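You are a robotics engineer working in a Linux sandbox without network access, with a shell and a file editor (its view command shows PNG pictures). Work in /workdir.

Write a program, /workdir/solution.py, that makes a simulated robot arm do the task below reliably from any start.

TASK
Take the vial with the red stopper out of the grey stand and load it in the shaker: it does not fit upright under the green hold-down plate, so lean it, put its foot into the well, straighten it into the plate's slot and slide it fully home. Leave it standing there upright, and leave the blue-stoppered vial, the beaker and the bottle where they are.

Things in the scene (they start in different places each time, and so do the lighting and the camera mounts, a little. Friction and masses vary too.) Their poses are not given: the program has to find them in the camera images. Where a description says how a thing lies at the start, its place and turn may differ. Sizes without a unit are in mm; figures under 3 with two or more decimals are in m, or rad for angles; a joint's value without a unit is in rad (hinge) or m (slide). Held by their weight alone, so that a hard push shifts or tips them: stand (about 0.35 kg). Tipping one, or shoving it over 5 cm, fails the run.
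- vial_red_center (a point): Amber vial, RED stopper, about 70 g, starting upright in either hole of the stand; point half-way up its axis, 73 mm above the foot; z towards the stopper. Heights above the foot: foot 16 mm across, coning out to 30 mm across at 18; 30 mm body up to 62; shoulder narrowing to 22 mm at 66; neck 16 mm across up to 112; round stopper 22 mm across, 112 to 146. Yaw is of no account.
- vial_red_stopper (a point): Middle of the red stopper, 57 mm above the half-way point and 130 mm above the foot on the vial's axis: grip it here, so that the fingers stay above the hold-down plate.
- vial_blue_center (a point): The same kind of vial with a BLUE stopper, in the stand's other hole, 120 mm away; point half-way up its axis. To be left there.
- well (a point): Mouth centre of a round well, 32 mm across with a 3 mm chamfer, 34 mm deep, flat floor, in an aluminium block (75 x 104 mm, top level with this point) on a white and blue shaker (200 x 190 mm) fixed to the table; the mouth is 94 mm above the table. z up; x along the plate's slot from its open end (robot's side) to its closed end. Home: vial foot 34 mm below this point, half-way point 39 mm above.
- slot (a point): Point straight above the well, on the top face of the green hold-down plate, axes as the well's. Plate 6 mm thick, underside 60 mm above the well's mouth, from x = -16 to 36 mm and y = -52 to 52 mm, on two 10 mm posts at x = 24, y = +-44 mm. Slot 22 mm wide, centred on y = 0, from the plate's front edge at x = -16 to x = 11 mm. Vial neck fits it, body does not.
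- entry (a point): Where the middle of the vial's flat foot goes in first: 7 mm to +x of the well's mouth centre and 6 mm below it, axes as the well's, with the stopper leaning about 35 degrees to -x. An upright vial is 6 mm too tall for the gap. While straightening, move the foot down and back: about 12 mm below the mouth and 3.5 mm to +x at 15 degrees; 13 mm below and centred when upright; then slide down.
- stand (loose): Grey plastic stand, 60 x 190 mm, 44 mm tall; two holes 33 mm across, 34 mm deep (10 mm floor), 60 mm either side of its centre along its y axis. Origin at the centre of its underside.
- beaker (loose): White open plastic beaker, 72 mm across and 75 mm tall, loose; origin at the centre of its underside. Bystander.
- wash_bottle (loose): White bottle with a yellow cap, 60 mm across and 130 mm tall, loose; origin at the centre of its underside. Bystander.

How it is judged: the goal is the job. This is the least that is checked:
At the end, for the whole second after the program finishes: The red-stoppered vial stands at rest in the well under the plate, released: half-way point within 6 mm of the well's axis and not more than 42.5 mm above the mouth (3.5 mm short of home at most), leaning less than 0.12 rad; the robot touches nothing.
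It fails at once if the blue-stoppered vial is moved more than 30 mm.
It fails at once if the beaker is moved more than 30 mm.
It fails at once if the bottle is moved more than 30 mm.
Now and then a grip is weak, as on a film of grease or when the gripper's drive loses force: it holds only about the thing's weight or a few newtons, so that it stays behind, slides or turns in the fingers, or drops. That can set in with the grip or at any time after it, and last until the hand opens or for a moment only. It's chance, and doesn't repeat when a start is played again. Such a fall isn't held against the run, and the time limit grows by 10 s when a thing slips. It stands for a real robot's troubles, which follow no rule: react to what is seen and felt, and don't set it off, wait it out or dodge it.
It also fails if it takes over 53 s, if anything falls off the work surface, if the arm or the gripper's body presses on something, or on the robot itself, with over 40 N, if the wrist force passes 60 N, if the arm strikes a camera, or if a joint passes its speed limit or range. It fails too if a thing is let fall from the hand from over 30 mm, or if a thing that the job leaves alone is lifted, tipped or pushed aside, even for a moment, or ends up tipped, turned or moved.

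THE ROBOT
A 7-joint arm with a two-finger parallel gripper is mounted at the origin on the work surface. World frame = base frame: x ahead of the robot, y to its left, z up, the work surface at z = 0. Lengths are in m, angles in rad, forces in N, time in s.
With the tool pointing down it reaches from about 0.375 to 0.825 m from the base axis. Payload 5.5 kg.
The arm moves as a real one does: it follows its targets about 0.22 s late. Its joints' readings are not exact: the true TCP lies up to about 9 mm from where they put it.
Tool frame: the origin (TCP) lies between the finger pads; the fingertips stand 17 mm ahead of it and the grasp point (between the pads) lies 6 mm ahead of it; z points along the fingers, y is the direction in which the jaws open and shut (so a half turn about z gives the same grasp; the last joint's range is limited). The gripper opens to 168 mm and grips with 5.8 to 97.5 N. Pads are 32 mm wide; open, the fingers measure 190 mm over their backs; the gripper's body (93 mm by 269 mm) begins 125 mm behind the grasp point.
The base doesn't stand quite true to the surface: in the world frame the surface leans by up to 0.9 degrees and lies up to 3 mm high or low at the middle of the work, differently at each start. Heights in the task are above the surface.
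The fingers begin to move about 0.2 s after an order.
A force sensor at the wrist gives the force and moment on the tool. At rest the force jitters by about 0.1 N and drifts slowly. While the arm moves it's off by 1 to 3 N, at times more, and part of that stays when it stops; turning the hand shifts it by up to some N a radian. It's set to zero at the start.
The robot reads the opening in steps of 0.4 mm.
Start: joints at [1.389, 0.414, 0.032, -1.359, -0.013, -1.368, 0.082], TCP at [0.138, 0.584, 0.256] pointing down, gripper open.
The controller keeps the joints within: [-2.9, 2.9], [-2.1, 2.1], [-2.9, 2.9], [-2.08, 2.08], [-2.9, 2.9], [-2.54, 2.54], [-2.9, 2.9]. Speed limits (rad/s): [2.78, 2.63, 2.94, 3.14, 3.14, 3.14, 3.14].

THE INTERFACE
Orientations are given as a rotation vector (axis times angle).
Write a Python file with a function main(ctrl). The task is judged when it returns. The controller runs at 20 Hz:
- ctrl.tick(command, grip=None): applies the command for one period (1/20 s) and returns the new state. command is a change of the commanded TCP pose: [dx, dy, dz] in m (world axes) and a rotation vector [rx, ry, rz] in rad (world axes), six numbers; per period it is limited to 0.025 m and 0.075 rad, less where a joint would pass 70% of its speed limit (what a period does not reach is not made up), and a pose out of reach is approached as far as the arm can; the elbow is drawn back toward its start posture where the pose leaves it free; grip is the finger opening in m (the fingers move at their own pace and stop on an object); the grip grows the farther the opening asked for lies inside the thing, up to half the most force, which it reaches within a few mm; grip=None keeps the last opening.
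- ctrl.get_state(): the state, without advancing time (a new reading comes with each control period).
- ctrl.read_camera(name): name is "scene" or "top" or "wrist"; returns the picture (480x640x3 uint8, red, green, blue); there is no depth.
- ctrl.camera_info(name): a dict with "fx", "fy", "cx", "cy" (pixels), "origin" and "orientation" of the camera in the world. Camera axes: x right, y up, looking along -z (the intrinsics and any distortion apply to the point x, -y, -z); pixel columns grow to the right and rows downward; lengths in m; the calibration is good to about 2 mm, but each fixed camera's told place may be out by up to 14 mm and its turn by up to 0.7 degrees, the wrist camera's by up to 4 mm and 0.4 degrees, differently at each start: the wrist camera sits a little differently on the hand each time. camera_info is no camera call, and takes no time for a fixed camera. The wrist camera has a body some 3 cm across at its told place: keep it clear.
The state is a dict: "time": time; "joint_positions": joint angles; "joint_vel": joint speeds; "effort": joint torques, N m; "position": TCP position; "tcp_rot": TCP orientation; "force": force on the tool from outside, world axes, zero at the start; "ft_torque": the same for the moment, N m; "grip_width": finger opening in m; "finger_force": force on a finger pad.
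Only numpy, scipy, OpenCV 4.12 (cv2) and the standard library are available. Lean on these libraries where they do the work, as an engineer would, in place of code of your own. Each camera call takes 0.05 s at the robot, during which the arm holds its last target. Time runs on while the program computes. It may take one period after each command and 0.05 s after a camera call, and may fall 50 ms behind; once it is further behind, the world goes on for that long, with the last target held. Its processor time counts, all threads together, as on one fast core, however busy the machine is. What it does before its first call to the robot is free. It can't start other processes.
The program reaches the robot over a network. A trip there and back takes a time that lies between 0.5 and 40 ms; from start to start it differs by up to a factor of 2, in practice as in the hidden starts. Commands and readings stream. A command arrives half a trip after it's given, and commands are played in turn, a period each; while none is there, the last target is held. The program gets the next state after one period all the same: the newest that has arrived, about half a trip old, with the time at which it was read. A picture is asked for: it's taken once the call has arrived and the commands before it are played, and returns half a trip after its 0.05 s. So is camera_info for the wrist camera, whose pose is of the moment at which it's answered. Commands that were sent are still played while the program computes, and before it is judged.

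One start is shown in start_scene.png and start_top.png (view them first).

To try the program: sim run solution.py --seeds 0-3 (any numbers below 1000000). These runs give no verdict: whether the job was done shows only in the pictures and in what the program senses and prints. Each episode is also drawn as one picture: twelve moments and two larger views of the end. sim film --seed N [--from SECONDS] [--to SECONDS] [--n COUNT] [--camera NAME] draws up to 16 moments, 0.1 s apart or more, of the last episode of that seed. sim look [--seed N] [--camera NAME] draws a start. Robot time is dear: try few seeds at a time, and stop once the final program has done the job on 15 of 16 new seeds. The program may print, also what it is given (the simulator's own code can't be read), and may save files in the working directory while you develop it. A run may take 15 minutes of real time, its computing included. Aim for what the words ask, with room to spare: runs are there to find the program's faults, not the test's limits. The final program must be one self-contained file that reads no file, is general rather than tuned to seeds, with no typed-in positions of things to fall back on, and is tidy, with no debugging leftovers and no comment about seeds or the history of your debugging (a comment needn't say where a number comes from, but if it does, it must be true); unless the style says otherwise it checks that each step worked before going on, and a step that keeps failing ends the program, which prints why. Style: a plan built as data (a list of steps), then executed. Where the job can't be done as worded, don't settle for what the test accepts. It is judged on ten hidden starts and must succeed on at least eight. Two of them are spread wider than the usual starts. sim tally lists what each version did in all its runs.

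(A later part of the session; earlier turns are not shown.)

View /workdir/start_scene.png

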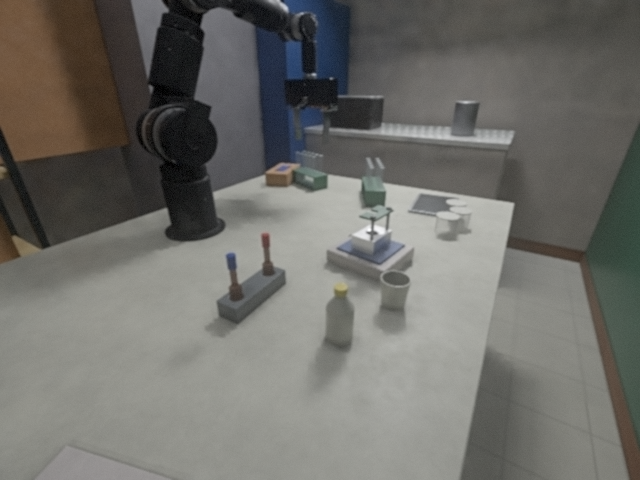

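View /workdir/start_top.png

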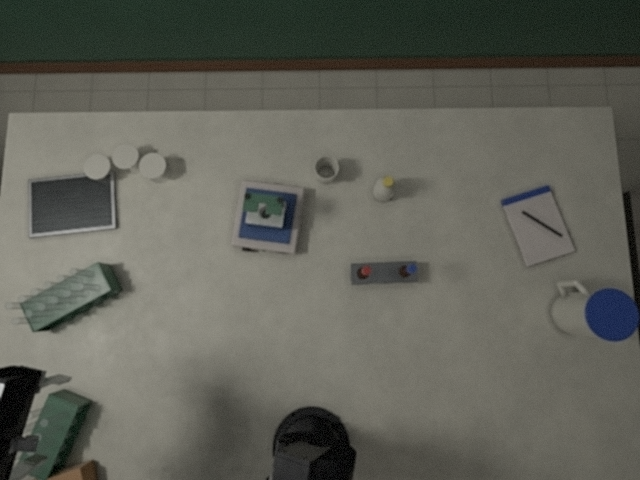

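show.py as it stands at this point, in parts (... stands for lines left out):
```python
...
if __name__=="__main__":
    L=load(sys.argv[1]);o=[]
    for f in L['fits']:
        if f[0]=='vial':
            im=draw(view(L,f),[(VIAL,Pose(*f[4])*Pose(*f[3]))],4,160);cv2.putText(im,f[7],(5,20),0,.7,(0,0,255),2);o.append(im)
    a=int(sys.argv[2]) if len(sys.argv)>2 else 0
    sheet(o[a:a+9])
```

```bash
cd /workdir; python3 - <<'E'
s=open('solution.py').read()
def rep(a,b):
    global s
    assert s.count(a)==1,(a,s.count(a)); s=s.replace(a,b)
rep('''FORCE_LIMIT = 12.0              # N; more than this is a collision or a jam
''','''CARRY_HEIGHT = 315 * MM         # of the TCP: the hanging vial clears the plate and the other vial
FORCE_LIMIT = 15.0              # N; more than this is a collision or a jam
FORCE_NOISE = 2.5               # N; less than this may be the sensor's own error
YIELD = 0.5 * MM                # per second and newton, when giving way to a contact
FIRM_GRIP = 20.0                # N on a pad
SLIP = 5 * MM                   # the foot's movement in the hand that calls for a new grip
''')
rep('''STAGING = (33, -45, 25)
TO_MOUTH = [(33, -16, 15), (33, -3, 5.5)]
INTO_WELL = [(32, 4, -1.5), (28, 5.5, -5.5), (20, 4.3, -9), (15, 3.3, -10.5)]
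''','''STAGING = (35, -45, 28)
TO_MOUTH = [(35, -16, 15), (35, -4, 7)]
INTO_WELL = [(32, 4, -1.5), (28, 5.5, -5.5), (20, 4.3, -9), (15, 3.3, -10.5)]
''')
rep('''HOME = (0, 0, -WELL_DEPTH / MM)
''','''HOME = (0, 0, -WELL_DEPTH / MM)
WAY_IN = [STAGING, *TO_MOUTH, *INTO_WELL, *STRAIGHTEN]
''')
a=s.index("VIAL = [(lathe");b=s.index("COLOURS = {")
s=s[:a]+'''# The faceted body and stopper look slightly thinner than their nominal radii.
VIAL = [(lathe(*rings, at=-STOPPER_UP / MM * UP), "warm", 0) for rings in (
    [(0, 8), (18, 14.75), (62, 14.75), (66, 11)], [(66, 8), (112, 8)], [(112, 10.7), (146, 10.7)])]
VIAL_FROM_FOOT = [(corners + STOPPER_UP * UP, colour, layer) for corners, colour, layer in VIAL]
VIAL_IN_FINGERS = VIAL + [(box((-6, 6), (s * 12, s * 20), (-8, 10)), None, 1) for s in (1, -1)]
# The stand's frame is that of a vial standing in the red vial's hole, y towards the other hole.
STAND = [(box((-30, 30), (-35, 155), (-140, -96)), "dark", 0)] + [
    (corners + (0, y, 0), None, 1) for corners, _, _ in VIAL for y in (0, HOLE_PITCH)]

'''+s[b:]
rep("STAND_FLOOR = 10 * MM\n","STAND_FLOOR = 10 * MM\nHOLE_PITCH = 120 * MM\n")
rep('''def fit_vial(guess, views, doubt_mm, doubt_deg, **options):
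    """Fit the vial, keeping the guess's turn about the axis, which no picture shows."""
    found = fit(VIAL, guess, views, doubt_mm, doubt_deg, **options)
    return found._replace(pose=Pose.from_axes(found.pose.p, found.pose.z, guess.y))
''','''def fit_vial(guess, views, doubt_mm, doubt_deg, model=VIAL, reaches=(8, 5, 3, 2)):
    """Fit the vial with doubts along its own axes, keeping its turn about the long one."""
    found = fit(model, Pose(), views, doubt_mm, doubt_deg, reaches, frame=guess)
    pose = guess * found.pose
    return found._replace(pose=Pose.from_axes(pose.p, pose.z, guess.y))


def triangulate(views, pixels):
    """The point nearest to the rays through one pixel of each view."""
    rays = [unit(view.rays(pixel)) for view, pixel in zip(views, pixels)]
    across = [np.eye(3) - np.outer(ray, ray) for ray in rays]
    return np.linalg.solve(sum(across), sum(A @ view.pose.p for A, view in zip(across, views)))


def red_vial_in(view, near):
    """Pixels of the red stopper nearest to a place and of the middle of its whole vial."""
    expected = view.project(near)
    stopper = min(view.blobs("red", 80), default=None,
                  key=lambda blob: np.linalg.norm(blob.centre - expected) - len(blob.pixels) / 5)
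    if stopper is None:
        raise StepFailed("the red stopper is not in the picture")
    whole = min(view.blobs("warm", 80),
                key=lambda blob: np.linalg.norm(blob.pixels - stopper.centre, axis=1).min())
    return stopper.centre, whole.centre
''')
rep('''    "red": lambda r, g, b: (r - g > 0.3 * r + 5) & (g - b < 0.16 * (r - b)),''','''    "red": lambda r, g, b: (r - g > 0.3 * r + 5) & (abs(g - b) < 0.16 * (r - b)),''')
rep("JOINT_LIMITS = np.array([2.9, 2.1, 2.9, 2.08, 2.9, 2.54, 2.9])","JOINT_LIMITS = np.array([2.9, 2.1, 2.9, 2.08, 2.9, 2.4, 2.9])    # joint 6: hand clear of forearm")
rep('''class Arm:
''','''# Points on the fingers, the gripper's body, the camera and the wrist, in the tool's frame.
FINGER_POINTS = box((-17, 0, 17), (-32, -20, 20, 32), (17, -5, -30, -60, -90))
BULK_POINTS = np.vstack([box((-47, 0, 47), np.linspace(-135, 135, 11), (-119, -160, -200)),
                         box((65, 95), (-35, -5), (-205, -240)),
                         box((-65, 0, 65), (-65, 0, 65), (-260, -320, -380, -440))])


class Arm:
''')
rep('''        self.carrying = False
''','''        self.carrying = False
        self.given = np.zeros(3)        # how far the arm has given way to contacts
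''')
a=s.index("    def guard(");b=s.index("    def travel(")
s=s[:a]+'''    def guard(self):
        if self.carrying and not self.has_stopper:
            self.halt(np.zeros(3))
            raise Slipped("the vial has left the fingers")
        push = self.force
        if np.linalg.norm(push) > FORCE_LIMIT:
            self.halt(2 * MM * unit(push))
            raise StepFailed(f"met a force of {np.linalg.norm(push):.0f} N")

    def halt(self, retreat):
        """Bring the target, which runs ahead of the arm, back to where the arm is now."""
        start, change = self.target, self.pose.shifted(retreat).minus(self.target)
        count = 1 + int(max(np.linalg.norm(change[:3]) / 0.012, np.linalg.norm(change[3:]) / 0.04))
        for k in range(count):
            self.tick(start.plus(change * (k + 1) / count))
        self.wait(0.4)

    def give_way(self, axes=1.0):
        """The shift for one period that eases the contact force along the given world axes."""
        push = self.force * axes
        size = np.linalg.norm(push)
        return YIELD * PERIOD * push * (1 - FORCE_NOISE / max(size, FORCE_NOISE))

    def follow(self, poses, speed, spin=1.0, least=0.0, ramp=0.3, yielding=False):
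        """Pass through the poses at the given speed (m/s) and spin (rad/s), and come to rest."""
        if not yielding:
            self.given = np.zeros(3)
        poses = [self.target.shifted(-self.given), *poses]
        legs = np.array([b.minus(a) for a, b in zip(poses, poses[1:])])
        spans = 1e-6 + np.maximum(np.linalg.norm(legs[:, :3], axis=1) / speed,
                                  np.linalg.norm(legs[:, 3:], axis=1) / spin)
        ends = np.cumsum(spans)
        pace = np.convolve(np.ones(int(max(ends[-1], least) / PERIOD) + 1),
                           np.hanning(round(ramp / PERIOD) + 2)[1:-1])
        times = ends[-1] * np.cumsum(np.r_[pace, np.zeros(16)]) / pace.sum()
        for n, t in enumerate(times):
            k = min(np.searchsorted(ends, t), len(legs) - 1)
            if yielding:
                self.given = np.clip(self.given + self.give_way(), -6 * MM, 6 * MM)
            self.tick(poses[k].plus(legs[k] * (1 - (ends[k] - t) / spans[k])).shifted(self.given))
            self.guard()
            lag, twist = np.linalg.norm(self.target.minus(self.pose).reshape(2, 3), axis=1)
            if n >= len(pace) + 5 and lag < 1.5 * MM and twist < 0.006:
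                break
        if lag > 6 * MM:
            self.target = self.pose
            raise StepFailed("the arm did not reach its target")

'''+s[b:]
a=s.index("class Job:")
s=s[:a]+'''class Job:
    """What is known of the scene, and the steps that act on it."""

    def __init__(self, ctrl):
        self.arm = Arm(ctrl)
        self.where = "unseen"   # the vial's whereabouts, a key of PLANS
        self.well = None        # the well's frame
        self.stand = None       # the stand's frame
        self.bottle = None      # the place of the bottle's cap
        self.vial = None        # the red vial's frame while it is not held
        self.held = None        # its frame in the tool's frame while it is held
        self.grip = None        # the tool in the vial's frame for the next grip

    # ---- finding things

    def calibrate_camera(self):
        """Correct the wrist camera's place on the hand by where it sees the open finger pads."""
        arm = self.arm
        pads = fit(pad_model(arm.state["grip_width"]), Pose(), [arm.look()], 4, 0.01,
                   reaches=(10, 6, 3, 2), frame=arm.pose)
        if pads.share > 0.4 and np.linalg.norm(pads.pose.p) < 9 * MM:
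            arm.mount = pads.pose.inv() * arm.mount
        else:
            print("finger pads not clearly seen: keeping the wrist camera's place as it is")

    def survey(self):
        view = self.arm.look_from("top")
        self.well = find_plate(view, 60)
        self.stand = find_stand(view, STAND_FLOOR + STOPPER_UP, UP, 6)
        self.bottle = next(iter(spots(view, "yellow", 0.125, 8)), None)

    def look_down(self, place, yaw, height):
        """A wrist picture with the camera straight above a place and the TCP at a height."""
        tool = pointing_down(place, yaw).at_height(height)
        tools = [tool.shifted(-back * tool.x) for back in (0.07, 0.05, 0.03, 0.0, 0.1)]
        room = inverse(tools)[1]
        self.arm.opening = OPEN
        self.arm.travel(tools[np.argmax(np.minimum(room, 0.1))])
        return self.arm.look()

    def sight_shaker(self):
        view = self.look_down(self.well.p, bearing(self.well.x), 0.25)
        self.well = find_plate(view, 1000)
        self.measure_well(view, 10, (1.5, 1.5, 5), (12, 8, 5, 3, 2))

    def measure_well(self, view, doubt_mm=4, doubt_deg=0.5, reaches=(8, 4, 2)):
        found = fit(SHAKER, self.well, [view], doubt_mm, doubt_deg, reaches)
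        if found.share < 0.25:
            raise StepFailed("the shaker's outline does not match the picture")
        self.well = found.pose

    def sight_stand(self):
        middle = self.stand((0, HOLE_PITCH / 2, 0))
        view = self.look_down(middle, bearing(self.stand.x * np.sign(self.stand.x @ middle)), 0.24)
        height = self.well.p[2] - MOUTH_HEIGHT + STAND_FLOOR + STOPPER_UP
        self.stand = find_stand(view, height, self.well.z, 100)
        if not self.measure_stand(view, 10, (0.7, 0.7, 3), (12, 8, 5, 3, 2)):
            raise StepFailed("the stand's outline does not match the picture")
        self.where = "in the stand"

    def measure_stand(self, view, doubt_mm=2, doubt_deg=0.4, reaches=(6, 4, 2)):
        found = fit(STAND, self.stand, [view], doubt_mm, doubt_deg, reaches)
        if found.share > 0.35:
            self.stand = found.pose
        return found.share > 0.35

    def vial_in_stand(self, view):
        """The vial if the view shows it in its hole. The stand gives its height and distance."""
        self.measure_stand(view)
        guess = Pose.from_axes(self.stand.p, self.stand.z, self.arm.pose.y * -1)
        found = fit_vial(guess, [view], (2, 2, 0.1), 0.4)
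        return found.pose if found.share > 0.35 else None

    def vial_in_well(self, view):
        """The vial if the view shows it with its foot in the well, upright or leaning."""
        self.measure_well(view)
        up = Pose(STOPPER_UP * UP)
        fits = [fit_vial(self.well * on_path(*rest) * up.inv(), [view], doubt_mm, doubt_deg,
                         VIAL_FROM_FOOT)
                for rest, doubt_mm, doubt_deg in [(HOME, (0.5, 0.5, 6), 0.4)] + [
                    ((lean, lean / 5, -30 + 0.7 * lean), (1.5, 1.5, 4), 5)
                    for lean in (8, 16, 24, 32, 40)]]
        best = max(fits, key=lambda found: found.confirmed * (1.3 if found is fits[0] else 1))
        return best.pose * up if best.share > 0.3 else None

    def vial_astray(self, view):
        found = fit_vial(self.vial, [view], 2, 2, reaches=(14, 8, 5, 3, 2))
        return found.pose if found.share > 0.35 else None

    def measure_vial(self, view):
        look = {"in the stand": self.vial_in_stand, "in the well": self.vial_in_well,
                "astray": self.vial_astray}[self.where]
        vial = look(view)
        if vial is None:
            raise StepFailed(f"the vial is not seen {self.where}")
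        self.vial = Pose.from_axes(vial.p, vial.z, self.vial.y)

    def classify(self, vial):
        """Note a free vial's pose and what that means for the job."""
        self.vial, local = vial, self.well.inv() * vial
        foot = foot_of(local)
        if np.hypot(*foot[:2]) < 14 * MM and foot[2] < 0 and local.z[2] > 0.7:
            home = foot[2] < 3 * MM - WELL_DEPTH and angle_between(local.z, UP) < 4 * DEG
            self.where = "home" if home else "in the well"
        elif np.linalg.norm(vial.p - self.stand.p) < 15 * MM and vial.z[2] > 0.95:
            self.where = "in the stand"
        else:
            self.where = "astray"

    def glance(self):
        """Look for the vial in the stand or the well, whichever the hand is at."""
        view, place = self.arm.look(), self.arm.pose.p
        vial = None
        if np.linalg.norm(place - self.stand.p) < 0.15:
            vial = self.vial_in_stand(view)
        if vial is None and np.linalg.norm(place - self.well(0.12 * UP)) < 0.15:
            vial = self.vial_in_well(view)
        if vial is None:
            self.where = "lost"
        else:
            self.classify(vial)

    def search(self):
        """Find the red stopper anywhere on the table, roughly."""
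        arm = self.arm
        arm.follow([arm.target.at_height(max(arm.target.p[2], CARRY_HEIGHT))], 0.25)
        middle = (self.well.p + self.stand.p) / 2
        for place in (middle, self.well.p, self.stand.p):
            view = self.look_down(place, bearing(place), 0.4)
            seen = (spots(view, "red", 0.04, 50) or spots(arm.look_from("top"), "red", 0.04, 15))
            if seen:
                self.vial = Pose(seen[0])
                return
        raise StepFailed("the red stopper is nowhere to be seen")

    def pinpoint(self):
        """Measure the vial's pose, whatever it is, from two sides."""
        place = self.vial.p
        yaw = bearing(place)
        aside = 0.09 * turn("z", yaw)[:, 1]
        if (self.arm.pose.p - place) @ aside < 0:
            aside = -aside
        views = [self.look_down(place + s * aside, yaw, 0.25) for s in (1, -1)]
        stoppers, middles = zip(*[red_vial_in(view, place) for view in views])
        stopper = triangulate(views, stoppers)
        axis = unit(stopper - triangulate(views, middles))
        found = fit_vial(Pose.from_axes(stopper, axis, np.cross(axis, (0.01, 0, 1))), views, 8, 15,
                         reaches=(14, 8, 5, 3, 2))
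        if found.share < 0.3:
            raise StepFailed("the vial's outline does not match the pictures")
        self.classify(found.pose)

    # ---- choosing grips

    def clearance(self, tools, points):
        """For each tool pose, the least distance from points of the hand to things about."""
        world = np.array([tool(points) for tool in tools])
        things = [(self.well, box((-100, 100), (-100, 100), (-94, -44))),
                  (self.well, box((-39, 39), (-53, 53), (-44, 0))),
                  (self.well, box((-16, 36), (-53, 53), (0, 70))),
                  (self.stand, STAND[0][0]),
                  (self.stand, box((-15, 15), (105, 135), (-130, 16)))]
        if self.bottle is not None:
            things.append((Pose(self.bottle), box((-40, 40), (-40, 40), (-125, 10))))
        table = (self.well(-MOUTH_HEIGHT * UP) + foot_of(self.stand) - STAND_FLOOR * UP) / 2
        distances = [(world - table) @ self.well.z]
        for frame, corners in things:
            local = frame.inv()(world)
            distances.append(np.maximum(corners.min(0) - local, local - corners.max(0)).max(2))
        return np.min(distances, axis=(0, 2))

    def best_heading(self, grip):
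        """The vial in its hole, turned so that this grip suits the arm best, and the room left."""
        vials = [self.stand * Pose(R=turn("z", yaw)) for yaw in np.arange(0, 360, 15) * DEG]
        tools = [vial * grip for vial in vials]
        room = np.min([inverse(poses)[1] for poses in (
            tools, [backed_off(tool) for tool in tools],
            [tool.at_height(CARRY_HEIGHT) for tool in tools])], axis=0)
        room = np.minimum(room, 10 * (self.clearance(tools, BULK_POINTS) - 15 * MM))
        score = [min(left, 0.2) - 0.03 * angle_between(tool.y, -self.well.y)
                 - 0.3 * max(0, abs(vial.x @ self.stand.y) - 0.7)
                 for left, vial, tool in zip(room, vials, tools)]
        best = np.argmax(score)
        return vials[best], room[best]

    def choose_grip(self):
        """Pick the tilt that leaves the joints most room both at the stand and at the well."""
        options = []
        for tilt in np.arange(10, 46, 5) * DEG:
            grip = grip_pose(tilt)
            staging, entry, home = [self.well * on_path(*point) * grip
                                    for point in (STAGING, INTO_WELL[0], HOME)]
            room = inverse([staging.at_height(CARRY_HEIGHT), staging, entry, home,
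                            backed_off(home)])[1].min()
            if self.where == "in the stand":
                vial, room_here = self.best_heading(grip)
                room = min(room, room_here)
            else:
                vial = Pose.from_axes(self.vial.p, self.vial.z, self.well.y)
            options.append((min(room, 0.2) - 0.1 * abs(tilt - 28 * DEG), room, vial, grip))
        _, room, self.vial, self.grip = max(options, key=lambda option: option[0])
        if room < -0.05:
            raise StepFailed("no grip reaches both the vial and the well")

    def choose_rescue_grip(self):
        """Pick a grip from above on a fallen vial with which it can be stood in the stand."""
        base = Pose.from_axes(self.vial.p, self.vial.z, np.cross(self.vial.z, (0.01, 0, 1)))
        vials = [base * Pose(R=turn("z", roll)) for roll in np.arange(0, 360, 15) * DEG]
        options = []
        for tilt in np.array([20, 35, 50, 60, 70, 80, 90, -50, -60, -70, -80, -90]) * DEG:
            tries = [(vial, backed_off(grip_pose(tilt), short * MM))
                     for vial in vials if (vial * grip_pose(tilt)).z[2] < -0.72
                     for short in (0, 3, 6)]
            if not tries:
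                continue
            tools = [vial * grip for vial, grip in tries]
            hovers = [backed_off(tool, HOVER + 0.02) for tool in tools]
            room = np.minimum(np.minimum(inverse(tools)[1], inverse(hovers)[1]),
                              self.best_heading(grip_pose(tilt))[1])
            gap = np.min([self.clearance(tools, FINGER_POINTS),
                          self.clearance([backed_off(tool, 0.03) for tool in tools], FINGER_POINTS),
                          self.clearance(tools, BULK_POINTS) - 8 * MM], axis=0)
            for (vial, grip), tool, left, free in zip(tries, tools, room, gap):
                if left > 0 and free > 1 * MM:
                    score = (min(left, 0.15) + 40 * min(free, 4 * MM) - 0.15 * abs(tilt)
                             - 0.03 * (tilt < 0) - 10 * np.linalg.norm(grip.p) - 0.2 * abs(tool.y[2]))
                    options.append((score, vial, grip))
        if not options:
            raise StepFailed("the fallen vial lies where no safe grip reaches it")
        _, self.vial, self.grip = max(options, key=lambda option: option[0])

    # ---- taking the vial

    def approach(self):
        arm = self.arm
        arm.opening = OPEN if self.where == "in the stand" else AJAR
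        hover = backed_off(self.vial * self.grip, HOVER + 0.02)
        if self.where == "astray":
            arm.travel(hover.at_height(0.22))
            arm.follow([hover], 0.2)
        else:
            arm.travel(hover)
        self.measure_vial(arm.look())

    def grip_vial(self):
        """Put the fingers round the stopper, centre them on it and close."""
        arm = self.arm
        tool = self.vial * self.grip
        arm.follow([backed_off(tool, 0.05), tool], 0.12)
        self.measure_vial(arm.look())
        off_centre = (self.vial.p - arm.pose.p) @ tool.y
        if abs(off_centre) > 1.2 * MM:
            arm.follow([arm.pose.shifted(off_centre * tool.y)], 0.05, ramp=0.15)
        for opening in (30 * MM, 27 * MM, 25 * MM, 23 * MM, 21 * MM, 19 * MM, SHUT):
            arm.opening = opening
            arm.tick()
        arm.wait(0.4)
        if not arm.has_stopper or arm.state["finger_force"] < FIRM_GRIP:
            raise StepFailed("the fingers have no firm hold of the stopper")
        arm.carrying = True
        held = arm.pose.inv() * self.vial
        self.held = Pose.from_axes(held.p * (1, 0, 1), held.z * (1, 0, 1), held.y * (0, 1, 0))

    def measure_held(self, view, hidden=False):
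        """Measure how the vial has slid and turned in the fingers; returns the foot's shift.

        Distance from the camera is hard to see, so it is kept as it was at the grip.
        """
        def attempt(slide, pitch):
            guess = self.arm.pose * self.held * Pose((0, 0, slide * MM), turn("y", pitch * DEG))
            return fit_vial(guess, [view], (0.15, 0.7, 3), (0.5, 4, 0.5), VIAL_IN_FINGERS, (7, 4, 2))

        found = attempt(0, 0)
        if found.share < (0.4 if hidden else 0.7):
            others = [attempt(slide, pitch) for slide in (0, -9, -18)
                      for pitch in (-36, -24, -12, 0, 12, 24) if slide or pitch]
            other = max(others, key=lambda option: option.share)
            found = other if other.share > found.share + 0.08 else found
        if found.share < 0.3:
            raise Slipped("the vial is not seen in the fingers")
        before, self.held = self.held, self.arm.pose.inv() * found.pose
        return np.linalg.norm(foot_of(self.held) - foot_of(before))

    def check_hold(self, view, hidden=False):
        moved = self.measure_held(view, hidden)
        if moved > SLIP:
            raise Slipped(f"the vial's foot has moved {moved / MM:.0f} mm in the hand")
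        if self.arm.state["finger_force"] < FIRM_GRIP:
            raise Slipped("the grip has lost its force")

    def raise_vial(self):
        """Raise the vial, still within its hole, and see that it comes along."""
        self.arm.follow([self.arm.target.shifted(20 * MM * self.stand.z)], 0.08)
        self.check_hold(self.arm.look(), hidden=True)

    def lift(self):
        self.arm.follow([self.arm.target.at_height(CARRY_HEIGHT)], 0.22)
        self.check_hold(self.arm.look())

    # ---- loading it

    def tool_at(self, point):
        return self.well * on_path(*point) * self.held.inv()

    def held_in_well_frame(self):
        """The held vial's lean in degrees and its foot's place in mm."""
        vial = self.well.inv() * self.arm.pose * self.held
        return angle_between(vial.z, UP) / DEG, foot_of(vial) / MM

    def carry(self):
        arm = self.arm
        arm.travel(self.tool_at(STAGING).at_height(CARRY_HEIGHT), 0.3)
        view = arm.look()
        self.check_hold(view)
        self.measure_well(view)

    def guide(self, points, speed):
        """Lead the foot towards the mouth, then measure vial and well in one picture."""
        arm = self.arm
        arm.follow([self.tool_at(point) for point in points], speed, ramp=0.4)
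        view = arm.look()
        self.check_hold(view, hidden=points[-1] != STAGING)
        self.measure_well(view)
        if points[-1] == STAGING:
            arm.tare()

    def work_in(self, points):
        """Straighten the vial with its foot in the well, giving way to the walls and the plate.

        The well holds the foot from here on, so only the stopper's way matters.
        """
        lean, _ = self.held_in_well_frame()
        ahead = [point for point in points if point[0] < lean] or points[-1:]
        self.arm.follow([self.tool_at(point) for point in ahead], 0.025, 0.2, ramp=0.5, yielding=True)
        self.measure_well(self.arm.look())

    def slide_home(self):
        """Lower the vial until the well's floor is felt."""
        arm = self.arm
        near_floor = (0, 0, HOME[2] + 4)
        arm.follow([self.tool_at(STRAIGHTEN[-1]), self.tool_at(near_floor)], 0.02, yielding=True)
        rest = min(arm.force[2], 1.5)
        while arm.force[2] - rest < 2.5 and self.held_in_well_frame()[1][2] > HOME[2] - 4:
            arm.tick(arm.target.shifted(arm.give_way((1, 1, 0)) - 0.2 * MM * self.well.z))
            arm.guard()
        arm.tick(arm.target.at_height(arm.pose.p[2]))
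        short = self.held_in_well_frame()[1][2] - HOME[2]
        if short > 8:
            raise StepFailed(f"the vial is stuck {short:.0f} mm short of home")

    def release(self):
        arm = self.arm
        arm.carrying, arm.opening = False, AJAR
        arm.wait(0.45)
        arm.tare()
        arm.follow([backed_off(arm.target)], 0.15)
        if arm.state["grip_width"] < AJAR - 5 * MM:
            raise StepFailed("the fingers did not open")

    # ---- making good

    def withdraw(self):
        """Bring the held vial up to carrying height, out of the shaker the way it went in."""
        arm = self.arm
        lean, foot = self.held_in_well_frame()
        way = []
        if np.hypot(*foot[:2]) < 40 and foot[2] < 60:
            way = [self.tool_at(point) for point in reversed(WAY_IN)
                   if point[2] > foot[2] and point[0] > lean - 2]
            if not way or min(inverse(way)[1]) < 0:
                way = [arm.target.shifted(self.well.R @ (-0.045, 0, 0.025))]
            arm.follow(way, 0.05, 0.3, yielding=True)
        arm.follow([arm.target.at_height(CARRY_HEIGHT)], 0.2)

    def stand_up(self):
        """Stand the held vial in its hole again, where it can be gripped afresh."""
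        arm = self.arm
        self.measure_held(arm.look())
        hole, room = self.best_heading(self.held.inv())
        if room < -0.05:
            raise StepFailed("the stand is out of reach with this hold")
        turned = self.stand.inv() * hole

        def tool_above(height):
            return (self.stand * turned * self.held.inv()).shifted(height * MM * self.stand.z)

        arm.travel(tool_above(0).at_height(CARRY_HEIGHT), 0.3)
        for height in (60, 42):
            self.measure_held(arm.look())
            arm.follow([tool_above(height)], 0.15, 0.6)
            self.measure_stand(arm.look(), 4, 0.5, (10, 6, 3, 2))
        arm.tare()
        arm.follow([tool_above(38), tool_above(10)], 0.04, yielding=True)

    def reassess(self, why):
        """Note the vial's whereabouts after a failed step."""
        if self.where == "unseen":
            return
        if not (self.arm.carrying and self.arm.has_stopper):
            self.arm.carrying = False
            self.where = "out of the hand" if self.arm.opening == SHUT else "lost"
        elif isinstance(why, Slipped) or self.where in ("astray", "slipping"):
            in_hole = np.linalg.norm((self.arm.pose * self.held).p - self.stand.p) < 25 * MM
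            self.where = "out of the hand" if in_hole else "slipping"
        else:
            self.where = "in the hand"


# ---------------------------------------------------------------- the plan

Step = namedtuple("Step", "name action arguments", defaults=[()])

PREPARE = [
    Step("calibrate the wrist camera", Job.calibrate_camera),
    Step("survey the table", Job.survey),
    Step("look at the shaker", Job.sight_shaker),
    Step("look at the stand", Job.sight_stand),
]
CHOOSE = [Step("choose a grip", Job.choose_grip)]
CHOOSE_RESCUE = [Step("choose a grip on the fallen vial", Job.choose_rescue_grip)]
TAKE = [
    Step("approach the vial", Job.approach),
    Step("grip the stopper", Job.grip_vial),
]
LIFT = [
    Step("raise the vial", Job.raise_vial),
    Step("lift it clear", Job.lift),
]
BRING = [
    Step("carry it to the shaker", Job.carry),
    Step("lower it before the plate", Job.guide, ([STAGING], 0.15)),
    Step("bring the foot to the mouth", Job.guide, (TO_MOUTH, 0.05)),
]
SEAT = [
    Step("put the foot in", Job.work_in, (INTO_WELL,)),
    Step("straighten it", Job.work_in, (STRAIGHTEN,)),
    Step("slide it home", Job.slide_home),
]
LET_GO = [
    Step("let go", Job.release),
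    Step("see where the vial is", Job.glance),
]
WITHDRAW = [Step("draw the vial clear", Job.withdraw)]
PUT_BACK = [Step("stand it in the stand", Job.stand_up)]
FIND = [
    Step("search for the vial", Job.search),
    Step("measure how it lies", Job.pinpoint),
]

# What to do for each of the vial's whereabouts. Every plan ends by finding them anew.
PLANS = {
    "unseen": PREPARE,
    "in the stand": CHOOSE + TAKE + LIFT + BRING + SEAT + LET_GO,
    "in the hand": WITHDRAW + BRING + SEAT + LET_GO,
    "in the well": CHOOSE + TAKE + SEAT + LET_GO,
    "slipping": WITHDRAW + PUT_BACK + LET_GO,
    "astray": CHOOSE_RESCUE + TAKE + WITHDRAW + PUT_BACK + LET_GO,
    "out of the hand": LET_GO,
    "lost": FIND,
}


def main(ctrl):
    job, failures, attempts = Job(ctrl), Counter(), Counter()
    while job.where != "home":
        attempts[job.where] += 1
        if attempts[job.where] > MAX_FAILURES + 1:
            print(f"giving up: the vial keeps ending up {job.where}")
            return
        for step in PLANS[job.where]:
            try:
                step.action(job, *step.arguments)
            except StepFailed as why:
                print(f"'{step.name}' failed: {why}")
                failures[step.name] += 1
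                if failures[step.name] >= MAX_FAILURES:
                    print(f"giving up: '{step.name}' keeps failing")
                    return
                job.reassess(why)
                break
    print("done: the vial stands home in the well")
'''
rep('''def nearest(places, to, within):
    places = [p for p in places if np.linalg.norm(p - to) < within]
    return min(places, key=lambda p: np.linalg.norm(p - to), default=None)
''','''def find_stand(view, height, up, least):
    """Rough pose of the stand, from a red and a blue stopper a hole's pitch apart."""
    blues = spots(view, "blue", height, least)
    for red in spots(view, "red", height, least):
        misfits = [abs(np.linalg.norm(blue - red) - HOLE_PITCH) for blue in blues]
        if min(misfits, default=np.inf) < 25 * MM:
            return Pose.from_axes(red, up, blues[np.argmin(misfits)] - red)
    raise StepFailed("no red stopper beside a blue one in the picture")
''')
open('solution.py','w').write(s)
w=open('wrap.txt').read()
w=w.replace("nm='shaker' if model is SHAKER else 'vial' if model is VIAL else 'pads'","nm={id(SHAKER):'shaker',id(VIAL):'vial',id(STAND):'stand',id(VIAL_IN_FINGERS):'held',id(VIAL_FROM_FOOT):'foot'}.get(id(model),'pads')")
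w=w.replace("r.pose.p*1e3,'d'","(frame*r.pose).p*1e3,'d'")
w=w.replace("""for _k,_v in list(globals().items()):
    if isinstance(_v,list) and _v and isinstance(_v[0],Step): _v[:]=[_wrap(s) for s in _v]""","for _k in PLANS: PLANS[_k]=[_wrap(s) for s in PLANS[_k]]")
w=w.replace("'w %.1f","'give',job.arm.given*1e3,'foot',job.held_in_well_frame()[1] if job.arm.carrying else '','w %.1f")
open('wrap.txt','w').write(w)
t=open('show.py').read()
t=t.replace("if f[0]=='vial':","if f[0] in sys.argv[3].split(','):").replace("[(VIAL,Pose(*f[4])*Pose(*f[3]))],4,160)","[(dict(vial=VIAL,held=VIAL_IN_FINGERS,stand=STAND,shaker=SHAKER,foot=VIAL_FROM_FOOT)[f[0]],Pose(*f[4])*Pose(*f[3]))],*((2,320) if f[0] in('stand','shaker') else (3,213)));im=cv2.resize(im,(640,640))")
open('show.py','w').write(t)
E
./mk.sh 1; sim run dev.py --seeds 0-2
```

```text
seed 0: ran (23.89 s, 0.43 s of it while the program computed)
  peaks (forces smoothed over 0.04 s; joint_speed as a share of its limit): {'wrist_N': 2.27, 'joint_speed': 0.36}
  printed:
    0.0 calibrate the wrist camera
        pads   p [136.8 583.6 258.3] d [-0.4 -0.8 -3.3] [ 0. -0. -0.] 65 0.80
    0.0 survey the table
    0.0 look at the shaker
        shaker p [495.4 210.7  94.4] d [0.1 1.3 0.4] [ 0.6  0.5 -0.2] 355 0.83
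        Fmax [-4.9  6.7  0.5] end [-0.   0.1 -0.1] give [0. 0. 0.] foot  w 49.9 ff 0.0 q [ 0.83  0.32 -0.34 -1.55  0.11 -1.29  0.81]
    2.7 look at the stand
        stand  p [576.2 -79.5 137.7] d [ 0.8 -1.  -2.6] [ 0.6  0.2 -0.3] 201 0.99
        Fmax [ 0.7 -3.8 -0.2] end [-0.  -0.2  0.1] give [0. 0. 0.] foot  w 49.9 ff 0.0 q [-0.07  0.38 -0.19 -1.48  0.07 -1.3  -0.4 ]
    5.2 choose a grip
    5.2 approach the vial
        stand  p [579.2 -75.2 147.8] d [ 3.   4.3 10. ] [ 0.2 -0.7 -0.1] 113 0.60
        vial   p [583.  -74.9 147.8] d [ 3.2 -2.1 -0. ] [0.3 0.6 0. ] 61 0.48
        Fmax [ 0.6 -3.4  2.1] end [-0.  -0.1 -0.2] give [0. 0. 0.] foot  w 49.9 ff 0.0 q [ 0.09  0.89  0.13 -0.79 -0.33 -1.94 -0.51]
    7.2 grip the stopper
        stand  p [580.5 -75.9 149.3] d [ 1.3 -0.7  1.5] [-0.2 -0.2 -0.2] 117 0.52
        vial   p [587.3 -73.  149.4] d [ 7.1 -1.9 -0. ] [ 1.6  0.5 -0. ] 63 0.38
        Fmax [-0.1  1.3  0.8] end [ 0.4 -0.4 -1. ] give [0. 0. 0.] foot [ 168.8 -243.9  -71.1] w 20.8 ff 48.7 q [ 0.09  0.85  0.06 -1.03 -0.28 -1.72 -0.5 ]
    9.8 raise the vial
        held   p [585.4 -72.6 168.6] d [-0.   1.6  0.2] [-0.   3.7  0. ] 76 0.60
        Fmax [ 0.3 -1.1 -1.7] end [ 0.2 -0.4 -0.5] give [0. 0. 0.] foot [ 161.  -250.6  -51.7] w 20.8 ff 48.7 q [ 0.09  0.84  0.06 -1.01 -0.28 -1.75 -0.51]
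    'raise the vial' failed: the vial's foot has moved 9 mm in the hand
    10.7 let go
        Fmax [-0.6 -0.3 -2.1] end [-0.   0.2  0.1] give [0. 0. 0.] foot  w 39.8 ff 0.0 q [ 0.1   0.89  0.12 -0.77 -0.32 -1.95 -0.53]
    12.2 see where the vial is
        stand  p [580.5 -74.5 152.6] d [-0.   1.4  3.3] [-0.2 -0.1  0.2] 103 0.55
        vial   p [586.  -70.7 152.7] d [ 6.7 -0.3 -0. ] [0.4 0.2 0. ] 52 0.42
    12.2 choose a grip
    12.2 approach the vial
        stand  p [581.3 -73.6 153.8] d [0.8 0.9 1.2] [-0.2 -0.1  0. ] 100 0.54
        vial   p [587.1 -70.8 153.9] d [ 6.3 -1.4 -0. ] [ 0.9  0.3 -0. ] 51 0.42
        Fmax [-1.1 -0.2  0.1] end [-0.2  0.   0.2] give [0. 0. 0.] foot  w 49.9 ff 0.0 q [ 0.11  0.88  0.12 -0.76 -0.32 -1.95 -0.51]
    13.2 grip the stopper
        stand  p [581.2 -73.3 151.3] d [-0.1  0.3 -2.5] [-0.4  0.1  0.4] 109 0.49
        vial   p [584.1 -74.7 151.3] d [ 1.4 -2.9 -0. ] [ 1.3  0.1 -0. ] 60 0.36
        Fmax [-1.5 -0.5  1. ] end [-0.1  0.  -0.9] give [0. 0. 0.] foot [ 165.8 -246.3  -69.1] w 19.4 ff 48.7 q [ 0.09  0.86  0.06 -1.01 -0.28 -1.73 -0.5 ]
    15.9 raise the vial
        held   p [583.  -74.1 166.1] d [-0.   0.9 -4.4] [-0.5  4.4  0.1] 80 0.67
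        Fmax [-0.1 -0.9 -1.5] end [-0.4 -0.1 -0.8] give [0. 0. 0.] foot [ 159.3 -254.7  -54.1] w 19.4 ff 48.7 q [ 0.09  0.84  0.07 -0.99 -0.28 -1.77 -0.51]
    'raise the vial' failed: the vial's foot has moved 11 mm in the hand
    16.8 let go
        Fmax [-0.2  0.1 -2.3] end [0.3 0.1 0.3] give [0. 0. 0.] foot  w 39.8 ff 0.0 q [ 0.1   0.89  0.12 -0.74 -0.33 -1.97 -0.53]
    18.4 see where the vial is
        stand  p [580.8 -72.2 153.2] d [-0.4  1.1  1.9] [ 0.  -0.1 -0.1] 108 0.57
        vial   p [586.8 -71.6 153.2] d [ 5.  -3.2 -0. ] [ 0.8  0.2 -0. ] 49 0.41
    18.4 choose a grip
    18.4 approach the vial
        stand  p [581.3 -71.7 154.2] d [0.5 0.5 1. ] [-0.3 -0.1  0.1] 97 0.52
        vial   p [587.9 -70.8 154.3] d [ 5.7 -3.3 -0. ] [ 1.3  0.2 -0. ] 48 0.40
        Fmax [-0.  -0.5  1.4] end [ 0.1 -0.1 -0.3] give [0. 0. 0.] foot  w 49.9 ff 0.0 q [ 0.12  0.88  0.11 -0.77 -0.33 -1.95 -0.51]
    19.3 grip the stopper
        stand  p [580.7 -72.7 150.4] d [-0.7 -1.  -3.8] [-0.1  0.1  0.1] 100 0.45
        vial   p [587.7 -71.5 150.4] d [ 6.3 -3.5 -0. ] [ 1.   0.2 -0. ] 57 0.35
        Fmax [ 1.3 -1.4 -0.1] end [0.3 0.2 0.3] give [0. 0. 0.] foot [ 167.6 -242.5  -70. ] w 19.7 ff 48.7 q [ 0.1   0.86  0.06 -1.01 -0.28 -1.73 -0.5 ]
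    21.6 raise the vial
        held   p [586.5 -70.9 170.1] d [-0.   0.6  0.1] [-0.9  5.2  0.1] 76 0.62
        Fmax [ 0.2  0.4 -1.4] end [ 0.1  0.1 -0.7] give [0. 0. 0.] foot [ 161.6 -253.3  -49.8] w 19.7 ff 48.7 q [ 0.1   0.84  0.06 -0.99 -0.28 -1.77 -0.51]
    'raise the vial' failed: the vial's foot has moved 12 mm in the hand
    giving up: 'raise the vial' keeps failing
    end 22.5 data/r_7c5fce.pkl
seed 1: ran (27.58 s, 0.28 s of it while the program computed)
  peaks (forces smoothed over 0.04 s; joint_speed as a share of its limit): {'wrist_N': 12.67, 'joint_speed': 0.4}
  printed:
    0.0 calibrate the wrist camera
        pads   p [133.6 584.7 257.8] d [-0.  -4.2 -2.8] [ 0.  0. -0.] 67 0.82
    0.0 survey the table
    0.0 look at the shaker
        shaker p [481.2 274.5  90.7] d [-0.9  0.1 -3.3] [-0.   1.7  0.3] 310 0.71
        Fmax [ 4.3  1.8 -2.1] end [-0.2 -0.1  0.1] give [0. 0. 0.] foot  w 49.9 ff 0.0 q [ 0.91  0.27 -0.29 -1.6   0.08 -1.28  0.38]
    2.3 look at the stand
        stand  p [ 430.  -185.5  136.9] d [0.1 2.1 0.2] [ 0.1  0.  -0. ] 125 0.62
        Fmax [-2.3 -2.3 -2.7] end [-0.2 -0.2  0.2] give [0. 0. 0.] foot  w 49.9 ff 0.0 q [ 0.31  0.06 -0.51 -1.87  0.03 -1.22 -0.3 ]
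    4.3 choose a grip
    4.3 approach the vial
        stand  p [ 430.3 -184.8  138.6] d [0.3 0.7 1.7] [ 0.1 -0.   0. ] 149 0.70
        vial   p [ 430.9 -184.8  138.6] d [ 0.6 -0.3 -0. ] [0. 0. 0.] 86 0.76
        Fmax [-4.2 -1.  -0.7] end [-0.1 -0.2 -0.2] give [0. 0. 0.] foot  w 49.9 ff 0.0 q [ 0.02  0.64 -0.2  -1.26 -0.1  -1.65 -0.52]
    5.8 grip the stopper
        stand  p [ 430.2 -185.4  138.3] d [-0.1 -0.6 -0.4] [-0.1 -0.2 -0.1] 211 0.78
        vial   p [ 431.1 -185.3  138.2] d [ 0.9 -0.3 -0. ] [0.  0.2 0. ] 123 0.79
        Fmax [-1.3 -1.9  0.2] end [-0.3  0.2  0.5] give [0. 0. 0.] foot [-171.8 -428.6  -84.4] w 21.2 ff 48.7 q [-0.04  0.62 -0.13 -1.49 -0.14 -1.45 -0.49]
    8.1 raise the vial
        held   p [ 430.9 -184.6  157.8] d [-0.   0.2  0.1] [-0.3 -0.   0. ] 107 0.87
        Fmax [-0.  -0.2 -2.3] end [-0.4 -0.2 -1.5] give [0. 0. 0.] foot [-172.3 -428.9  -64.8] w 21.2 ff 48.7 q [-0.06  0.6  -0.1  -1.47 -0.16 -1.49 -0.48]
    8.9 lift it clear
        held   p [ 430.7 -184.6  308. ] d [-0.  -0.  -0.1] [-0.   0.2  0. ] 94 0.78
        Fmax [ 0.1  0.1 -3.2] end [ 0.2 -0.2 -1.1] give [0. 0. 0.] foot [-177.3 -427.9   85.3] w 21.2 ff 48.7 q [-0.09  0.49 -0.06 -1.26 -0.19 -1.81 -0.53]
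    10.3 carry it to the shaker
        held   p [370.  242.5 309.2] d [-0.  -0.   0.1] [-0. -0. -0.] 89 0.74
        shaker p [480.4 274.   90. ] d [-0.9 -0.5 -0.8] [-0.1  0.2 -0. ] 250 0.65
        Fmax [ 1.1 -3.   1.5] end [-0.2  0.1  0.1] give [0. 0. 0.] foot [-46.9   0.3 109.2] w 21.2 ff 48.7 q [ 0.69 -0.08  0.04 -1.82 -0.06 -1.26  0.47]
    12.8 lower it before the plate
        held   p [369.9 242.9 229.3] d [ 0.  -0.1  0. ] [ 0.2 -0.1  0. ] 92 0.75
        shaker p [481.4 273.5  88.9] d [ 1.  -0.5 -1.1] [ 0.1 -0.5  0.2] 292 0.78
        Fmax [0.2 0.9 2. ] end [0.1 0.  0.3] give [0. 0. 0.] foot [-45.1   1.5  30.6] w 21.2 ff 48.7 q [ 0.78 -0.01 -0.05 -1.95 -0.06 -1.06  0.49]
    14.2 bring the foot to the mouth
        held   p [409.2 252.2 205. ] d [-0.  0.  0.] [-0.2  0.2  0. ] 91 0.75
        shaker p [481.5 274.5  89.5] d [0.1 1.  0.7] [ 0.   0.2 -0.1] 370 0.81
        Fmax [-0.7  0.1 -0.8] end [-0.3 -0.1 -0.2] give [0. 0. 0.] foot [-4.3 -2.2  6.8] w 21.2 ff 48.7 q [ 0.79  0.1  -0.11 -1.9  -0.05 -0.99  0.44]
    16.0 put the foot in
        shaker p [481.6 275.8  91.6] d [0.1 1.3 2.1] [ 0.1 -0.2  0. ] 406 0.85
        Fmax [ 0.4  1.2 -0.1] end [0.5 0.1 0.3] give [0. 0. 0.] foot [  2.7   0.2 -11.7] w 21.2 ff 48.7 q [ 0.55  0.47  0.   -1.4   0.07 -1.46  0.27]
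    19.0 straighten it
        shaker p [482.1 275.7  93.6] d [ 0.5 -0.1  2. ] [-0.2  0.4 -0. ] 367 0.88
        Fmax [ 1.5  0.8 -0.3] end [1.  0.3 0.5] give [0. 0. 0.] foot [ -0.    0.5 -12.9] w 21.2 ff 48.7 q [ 0.42  0.74  0.18 -0.99  0.03 -1.85  0.3 ]
    21.1 slide it home
        Fmax [ 0.9  0.2 11.3] end [ 0.9  0.2 11.3] give [0. 0. 0.] foot [  0.2   0.2 -35.5] w 21.2 ff 48.7 q [ 0.4   0.76  0.21 -1.02  0.01 -1.81  0.31]
    24.7 let go
        Fmax [-0.4 -0.6 13.2] end [-0.2 -0.  -0.2] give [0. 0. 0.] foot  w 39.8 ff 0.0 q [ 0.38  0.81  0.28 -0.77 -0.04 -2.02  0.34]
    26.2 see where the vial is
        shaker p [482.1 275.6  94.5] d [ 0.  -0.2  0.9] [-0.   0.1 -0. ] 315 0.87
        foot   p [480.8 275.6  59. ] d [-0.   0.2 -1.5] [-0.2 -0.   0. ] 51 0.43
        foot   p [482.6 276.   69.4] d [-0.2  0.1 -0.6] [-0.2  6.2 -0.5] 36 0.28
        foot   p [486.6 276.6  70.8] d [ 0.8 -0.3 -5.1] [-1.5  3.7 -0.3] 21 0.14
        foot   p [487.8 276.8  78.9] d [ 0.5 -0.4 -2.6] [-1.6 -1.   0. ] 24 0.15
        foot   p [491.1 277.3  82.8] d [ 0.6 -0.8 -4.9] [-1.9 -0.2  0.2] 15 0.09
        foot   p [494.2 278.3  87.4] d [ 0.6 -0.6 -6.5] [-1.9  0.4  0.5] 20 0.12
    done: the vial stands home in the well
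    end 26.2 data/r_c46e9d.pkl
seed 2: ran (26.87 s, 0.57 s of it while the program computed)
  peaks (forces smoothed over 0.04 s; joint_speed as a share of its limit): {'wrist_N': 49.21, 'joint_speed': 0.28}
  printed:
    0.0 calibrate the wrist camera
        pads   p [136.8 582.5 256.8] d [-1.4 -0.6 -1.8] [-0.  0.  0.] 65 0.80
    0.0 survey the table
    0.0 look at the shaker
        shaker p [644.8 204.1  90.9] d [-0.1  0.8 -3.1] [0.5 0.5 0. ] 385 0.90
        Fmax [1.1 2.9 0.5] end [-0.2 -0.2  0.1] give [0. 0. 0.] foot  w 49.9 ff 0.0 q [ 0.54  0.55 -0.2  -1.2   0.1  -1.4   0.59]
    2.8 look at the stand
        stand  p [ 477.9 -253.6  131.5] d [ 0.3  0.4 -5.4] [-0.1  0.  -0.1] 141 0.70
        Fmax [2.2 2.9 1.5] end [0.2 0.4 0.3] give [0. 0. 0.] foot  w 49.9 ff 0.0 q [-0.19  0.26 -0.36 -1.64  0.1  -1.25  0.17]
    5.2 choose a grip
    5.2 approach the vial
        stand  p [ 483.7 -252.   140.2] d [5.9 1.5 8.7] [-0.5 -0.5 -0. ] 82 0.45
        vial   p [ 481.7 -255.   140.2] d [-1.4 -3.3 -0. ] [ 0.8  0.7 -0. ] 49 0.57
        Fmax [-2.1  1.1 -0.6] end [-0.1  0.1 -0.2] give [0. 0. 0.] foot  w 49.9 ff 0.0 q [-0.35  0.52 -0.05 -1.3  -0.   -1.5  -0.18]
    6.7 grip the stopper
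        stand  p [ 481.7 -254.8  146.7] d [-2.  -2.8  6.5] [-0.4 -0.3  0. ] 115 0.51
        vial   p [ 487.1 -254.7  146.7] d [ 5.2  1.3 -0. ] [ 1.   0.6 -0. ] 49 0.39
        Fmax [1.3 0.2 1. ] end [ 0.2  0.1 -0.7] give [0. 0. 0.] foot [ -39.2 -483.6  -71.7] w 21.2 ff 48.7 q [-0.38  0.55 -0.02 -1.45 -0.01 -1.33 -0.18]
    8.9 raise the vial
        held   p [ 486.9 -254.2  166. ] d [-0.   1.4 -0.2] [-0.5  1.5  0. ] 58 0.61
        Fmax [ 0.6  0.2 -2.7] end [ 0.3  0.1 -0.9] give [0. 0. 0.] foot [ -43.1 -483.3  -52.4] w 21.2 ff 48.7 q [-0.39  0.53 -0.   -1.43 -0.02 -1.37 -0.17]
    9.7 lift it clear
        held   p [ 486.7 -254.2  314.5] d [-0.  -0.   0.4] [-0.4  1.7 -0. ] 56 0.61
        held   p [ 487.5 -254.9  312.8] d [ 0.  -0.6 -1.6] [-0.2  1.4  0. ] 25 0.16
        held   p [ 487.2 -255.9  312.2] d [ 0.  -1.6 -2.1] [-0.2  0.7  0. ] 27 0.21
        held   p [ 486.8 -254.8  313.1] d [-0.  -0.5 -1. ] [-0.5  6.3  0.1] 28 0.26
        held   p [ 487.6 -254.3  317.7] d [-0.   0.1  3.7] [-0.8 -3.5 -0.1] 31 0.40
        held   p [ 487.6 -254.9  316.1] d [-0.  -0.5  2.2] [ 0. -1. -0.] 10 0.19
        held   p [ 484.5 -254.2  307.9] d [-0.  -0.5  3.4] [-0.5  1.3  0. ] 25 0.16
        held   p [ 484.7 -255.6  308.6] d [ 0.  -1.8  3.8] [-0.3  1.9  0. ] 25 0.19
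        held   p [ 485.4 -254.8  310.2] d [-0.  -0.9  5.2] [-0.2  0.2 -0. ] 21 0.18
        held   p [ 486.7 -254.2  314.4] d [-0.1 -0.   9.3] [-0.4  1.7 -0. ] 56 0.60
        held   p [ 486.8 -255.5  307.8] d [-0.  -1.3  2.7] [-0.2 -5.2 -0. ] 18 0.25
        held   p [ 486.3 -254.1  304.8] d [ 0.  -0.  -0.3] [ 0.1 -0.9  0. ] 4 0.08
        held   p [ 488.3 -254.2  293.1] d [ 0.   0.3 -3.7] [-0.1 -1.4  0. ] 8 0.05
        held   p [ 488.2 -254.5  291.1] d [ 0.  -0.1 -5.4] [0.1 0.1 0. ] 7 0.05
        held   p [ 485.8 -255.5  296.7] d [ 0.  -1.5  0.6] [ 0.3  1.4 -0. ] 8 0.08
        held   p [ 486.1 -254.4  295.7] d [-0.  -0.4 -0.4] [-0.6  4.6  0. ] 38 0.51
        held   p [ 485.7 -254.6  294.5] d [ 0.  -0.6 -1.7] [-0.5 -7.3 -0.1] 37 0.51
        held   p [ 485.9 -253.   295.1] d [-0.   0.9 -1.2] [ 0.3 -4.2  0. ] 5 0.11
        Fmax [ 0.2 -0.4 -2.8] end [ 0.2  0.  -0.6] give [0. 0. 0.] foot [ -48.6 -483.4   96.1] w 21.2 ff 48.7 q [-0.42  0.45  0.04 -1.19 -0.04 -1.69 -0.16]
    11.0 carry it to the shaker
        held   p [529.5 231.5 317.5] d [-0.   0.1 -0.1] [ 0.4 -0.6 -0. ] 61 0.64
        held   p [530.8 229.2 317. ] d [ 0.  -1.7 -2. ] [ 0.6  7.6 -0.1] 25 0.18
        held   p [531.  229.2 316.4] d [ 0.  -1.8 -2.5] [-0.2  1.2  0. ] 25 0.21
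        held   p [530.  230.9 317. ] d [-0.  -0.3 -1. ] [-0.3  6.6  0. ] 32 0.30
        held   p [528.7 231.4 319.3] d [-0.  -0.2  1.8] [-0.4 -8.  -0.1] 33 0.42
        held   p [528.9 230.5 319. ] d [ 0.  -1.   1.4] [-0.2 -0.4 -0. ] 7 0.15
        held   p [531.3 228.8 311.2] d [-0.  -2.1  2.8] [ 0.3  6.7 -0. ] 25 0.18
        held   p [531.2 228.9 311.9] d [ 0.  -2.   3.2] [-0.2 -0.9  0. ] 24 0.19
        held   p [530.5 230.4 313.8] d [-0.  -0.7  5.2] [-0.   3.7 -0. ] 31 0.29
        held   p [529.5 231.3 317.4] d [-0.  -0.   8.7] [ 0.5 -0.7 -0. ] 58 0.61
        held   p [532.9 229.2 313. ] d [-0.  -1.3  3. ] [ 0.2 -8.1  0. ] 23 0.30
        held   p [534.1 229.9 311.3] d [-0.  -0.3  1.1] [ 0.1 -1.8 -0. ] 4 0.09
        held   p [538.4 227.2 303. ] d [ 0.  -1.9  0.4] [ 0.4  1.3 -0. ] 11 0.07
        held   p [537.2 227.3 303.8] d [ 0.  -2.1  1.9] [-0.1  0.3 -0. ] 14 0.11
        held   p [537.6 227.9 304.2] d [ 0.  -1.4  2. ] [ 0.4  2.1 -0. ] 8 0.07
        held   p [534.3 228.7 309.7] d [-0.  -1.5  8.4] [ 1.   0.8 -0. ] 43 0.52
        held   p [538.6 228.6 304.1] d [-0.  -0.5  1.4] [-0.1 -8.6 -0. ] 28 0.38
        held   p [539.3 229.  302.8] d [-0.  0. -0.] [-0.   0.5  0. ] 1 0.02
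        shaker p [645.5 201.4  88.4] d [ 0.8 -2.7 -2.5] [-0.1 -0.4 -0.1] 193 0.64
        Fmax [-0.7  4.1  0.4] end [ 0.1 -0.1 -0.3] give [0. 0. 0.] foot [-45.5   2.4 122.7] w 21.2 ff 48.7 q [ 0.7   0.05  0.07 -1.86 -0.47 -1.01  1.22]
    13.9 lower it before the plate
        held   p [530.  230.  224.3] d [-0.  -0.2  0.1] [-0.3  0.6 -0. ] 58 0.62
        held   p [531.6 228.1 223.5] d [ 0.  -1.6 -2.1] [ 0.2  9.6 -0. ] 22 0.16
        held   p [531.1 227.7 223.3] d [ 0.  -2.1 -1.8] [-0.4  3.3  0.1] 23 0.19
        held   p [530.5 229.5 223.6] d [-0.  -0.5 -0.8] [-0.6  7.9  0.1] 28 0.27
        held   p [529.1 230.1 226.3] d [-0.  -0.2  2.3] [-0.9 -6.9 -0.1] 29 0.37
        held   p [528.7 231.1 231.4] d [-0.2  0.6  7.3] [  0.9 -14.    0.2] 18 0.29
        held   p [531.7 227.5 217.8] d [ 0.  -2.2  3.1] [ 0.2  5.7 -0. ] 26 0.18
        held   p [532.  227.5 218.4] d [-0.  -2.1  3.1] [-0.4  0.5  0. ] 25 0.21
        held   p [530.9 228.8 220.6] d [-0.  -1.1  5.5] [-0.2  4.4  0. ] 29 0.27
        held   p [530.  229.9 224.1] d [-0.1 -0.2  9. ] [-0.3  0.6 -0. ] 58 0.63
        held   p [536.1 227.8 213.9] d [ 0.  -0.8 -3.2] [-0.5 -8.4 -0.1] 31 0.42
        held   p [535.  228.2 216.7] d [ 0.  -0.7 -0.1] [ 0.1 -1.4 -0. ] 8 0.17
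        held   p [542.7 226.8 208.5] d [ 0.  -0.2 -2.9] [ 0.1 -0.1  0. ] 9 0.06
        held   p [540.4 225.9 209. ] d [ 0.  -1.6 -0.8] [-0.2 -1.8 -0. ] 8 0.06
        held   p [539.5 226.1 209.6] d [ 0.  -1.7  0.2] [ 0.5  0.7 -0. ] 7 0.07
        held   p [536.6 227.7 214.3] d [-0.  -0.8  6. ] [-0.3  2.5  0. ] 43 0.54
        held   p [541.1 226.4 206.5] d [ 0.  -0.9 -3.2] [-0.4 -8.4 -0.1] 35 0.50
        held   p [540.3 228.  208.7] d [-0.   0.4 -0.8] [-0.  -3.8  0. ] 3 0.07
        shaker p [646.3 200.7  89.6] d [ 0.8 -0.7  1.3] [-0.1 -0.1 -0.1] 235 0.68
        Fmax [-1.2 -0.9 -0.9] end [ 0.2 -0.1 -0. ] give [0. 0. 0.] foot [-46.6  -0.6  27.3] w 21.2 ff 48.7 q [ 0.82  0.16 -0.06 -1.99 -0.54 -0.79  1.35]
    15.4 bring the foot to the mouth
        held   p [570.7 219.4 203.8] d [-0.   0.  -0.2] [ 0.1 -0.7  0. ] 63 0.66
        shaker p [646.2 202.5  89.9] d [-0.1  1.8  0.3] [ 0.  -0.1  0.1] 262 0.69
        Fmax [ 0.8 -1.   1.6] end [0.4 0.2 0.5] give [0. 0. 0.] foot [-1.5 -1.7  8.3] w 21.2 ff 48.7 q [ 0.83  0.26 -0.17 -1.94 -0.53 -0.7   1.29]
    17.4 put the foot in
        shaker p [645.4 204.8  90.8] d [-0.8  2.3  0.9] [0.1 0.5 0.2] 369 0.80
        Fmax [-4.   1.4 11.9] end [ 2.7  2.7 -0.2] give [-0.3  0.9  2.1] foot [ 4.  -1.1 -8.5] w 21.2 ff 48.8 q [ 0.44  0.45 -0.   -1.45 -0.07 -1.14  0.72]
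    20.2 straighten it
        shaker p [645.5 205.8  92.1] d [0.1 1.  1.2] [ 0.1 -0.1 -0. ] 308 0.68
        Fmax [2.6 2.3 0. ] end [ 2.9 -1.6 -0.1] give [0.  1.  2.1] foot [ -0.9   1.2 -10.1] w 21.2 ff 48.7 q [ 0.23  0.69  0.16 -1.02 -0.   -1.56  0.61]
    22.4 slide it home
        Fmax [-0.4 -1.7 50.7] end [ 0.2 -2.  34.7] give [0.4 0.8 2.4] foot [  1.7   1.6 -21.7] w 21.2 ff 48.8 q [ 0.23  0.69  0.17 -1.04 -0.01 -1.53  0.62]
    'slide it home' failed: met a force of 25 N
    24.1 draw the vial clear
        Fmax [ 0.5 -1.8 34.7] end [ 0.4 -2.1 30.8] give [0.4 0.8 3.3] foot [  1.9   1.6 -21.6] w 21.2 ff 48.8 q [ 0.23  0.69  0.17 -1.04 -0.01 -1.53  0.62]
    'draw the vial clear' failed: met a force of 35 N
    24.6 draw the vial clear
        Fmax [ 0.3 -2.2 31.5] end [ 0.1 -2.3 29.3] give [0.4 0.7 4. ] foot [  2.2   1.7 -21.6] w 21.2 ff 48.8 q [ 0.23  0.69  0.18 -1.04 -0.02 -1.53  0.62]
    'draw the vial clear' failed: met a force of 31 N
    25.1 draw the vial clear
        Fmax [-0.1 -2.1 29.8] end [-0.1 -2.6 27.6] give [0.4 0.7 4.6] foot [  2.5   1.9 -21.6] w 21.2 ff 48.9 q [ 0.23  0.69  0.18 -1.04 -0.02 -1.53  0.62]
    'draw the vial clear' failed: met a force of 29 N
    giving up: 'draw the vial clear' keeps failing
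    end 25.6 data/r_664a28.pkl
seed 0 drawn, picture: /workdir/pics/film_9_0.png
seed 1 drawn, picture: /workdir/pics/film_9_1.png
seed 2 drawn, picture: /workdir/pics/film_9_2.png
3 run
```

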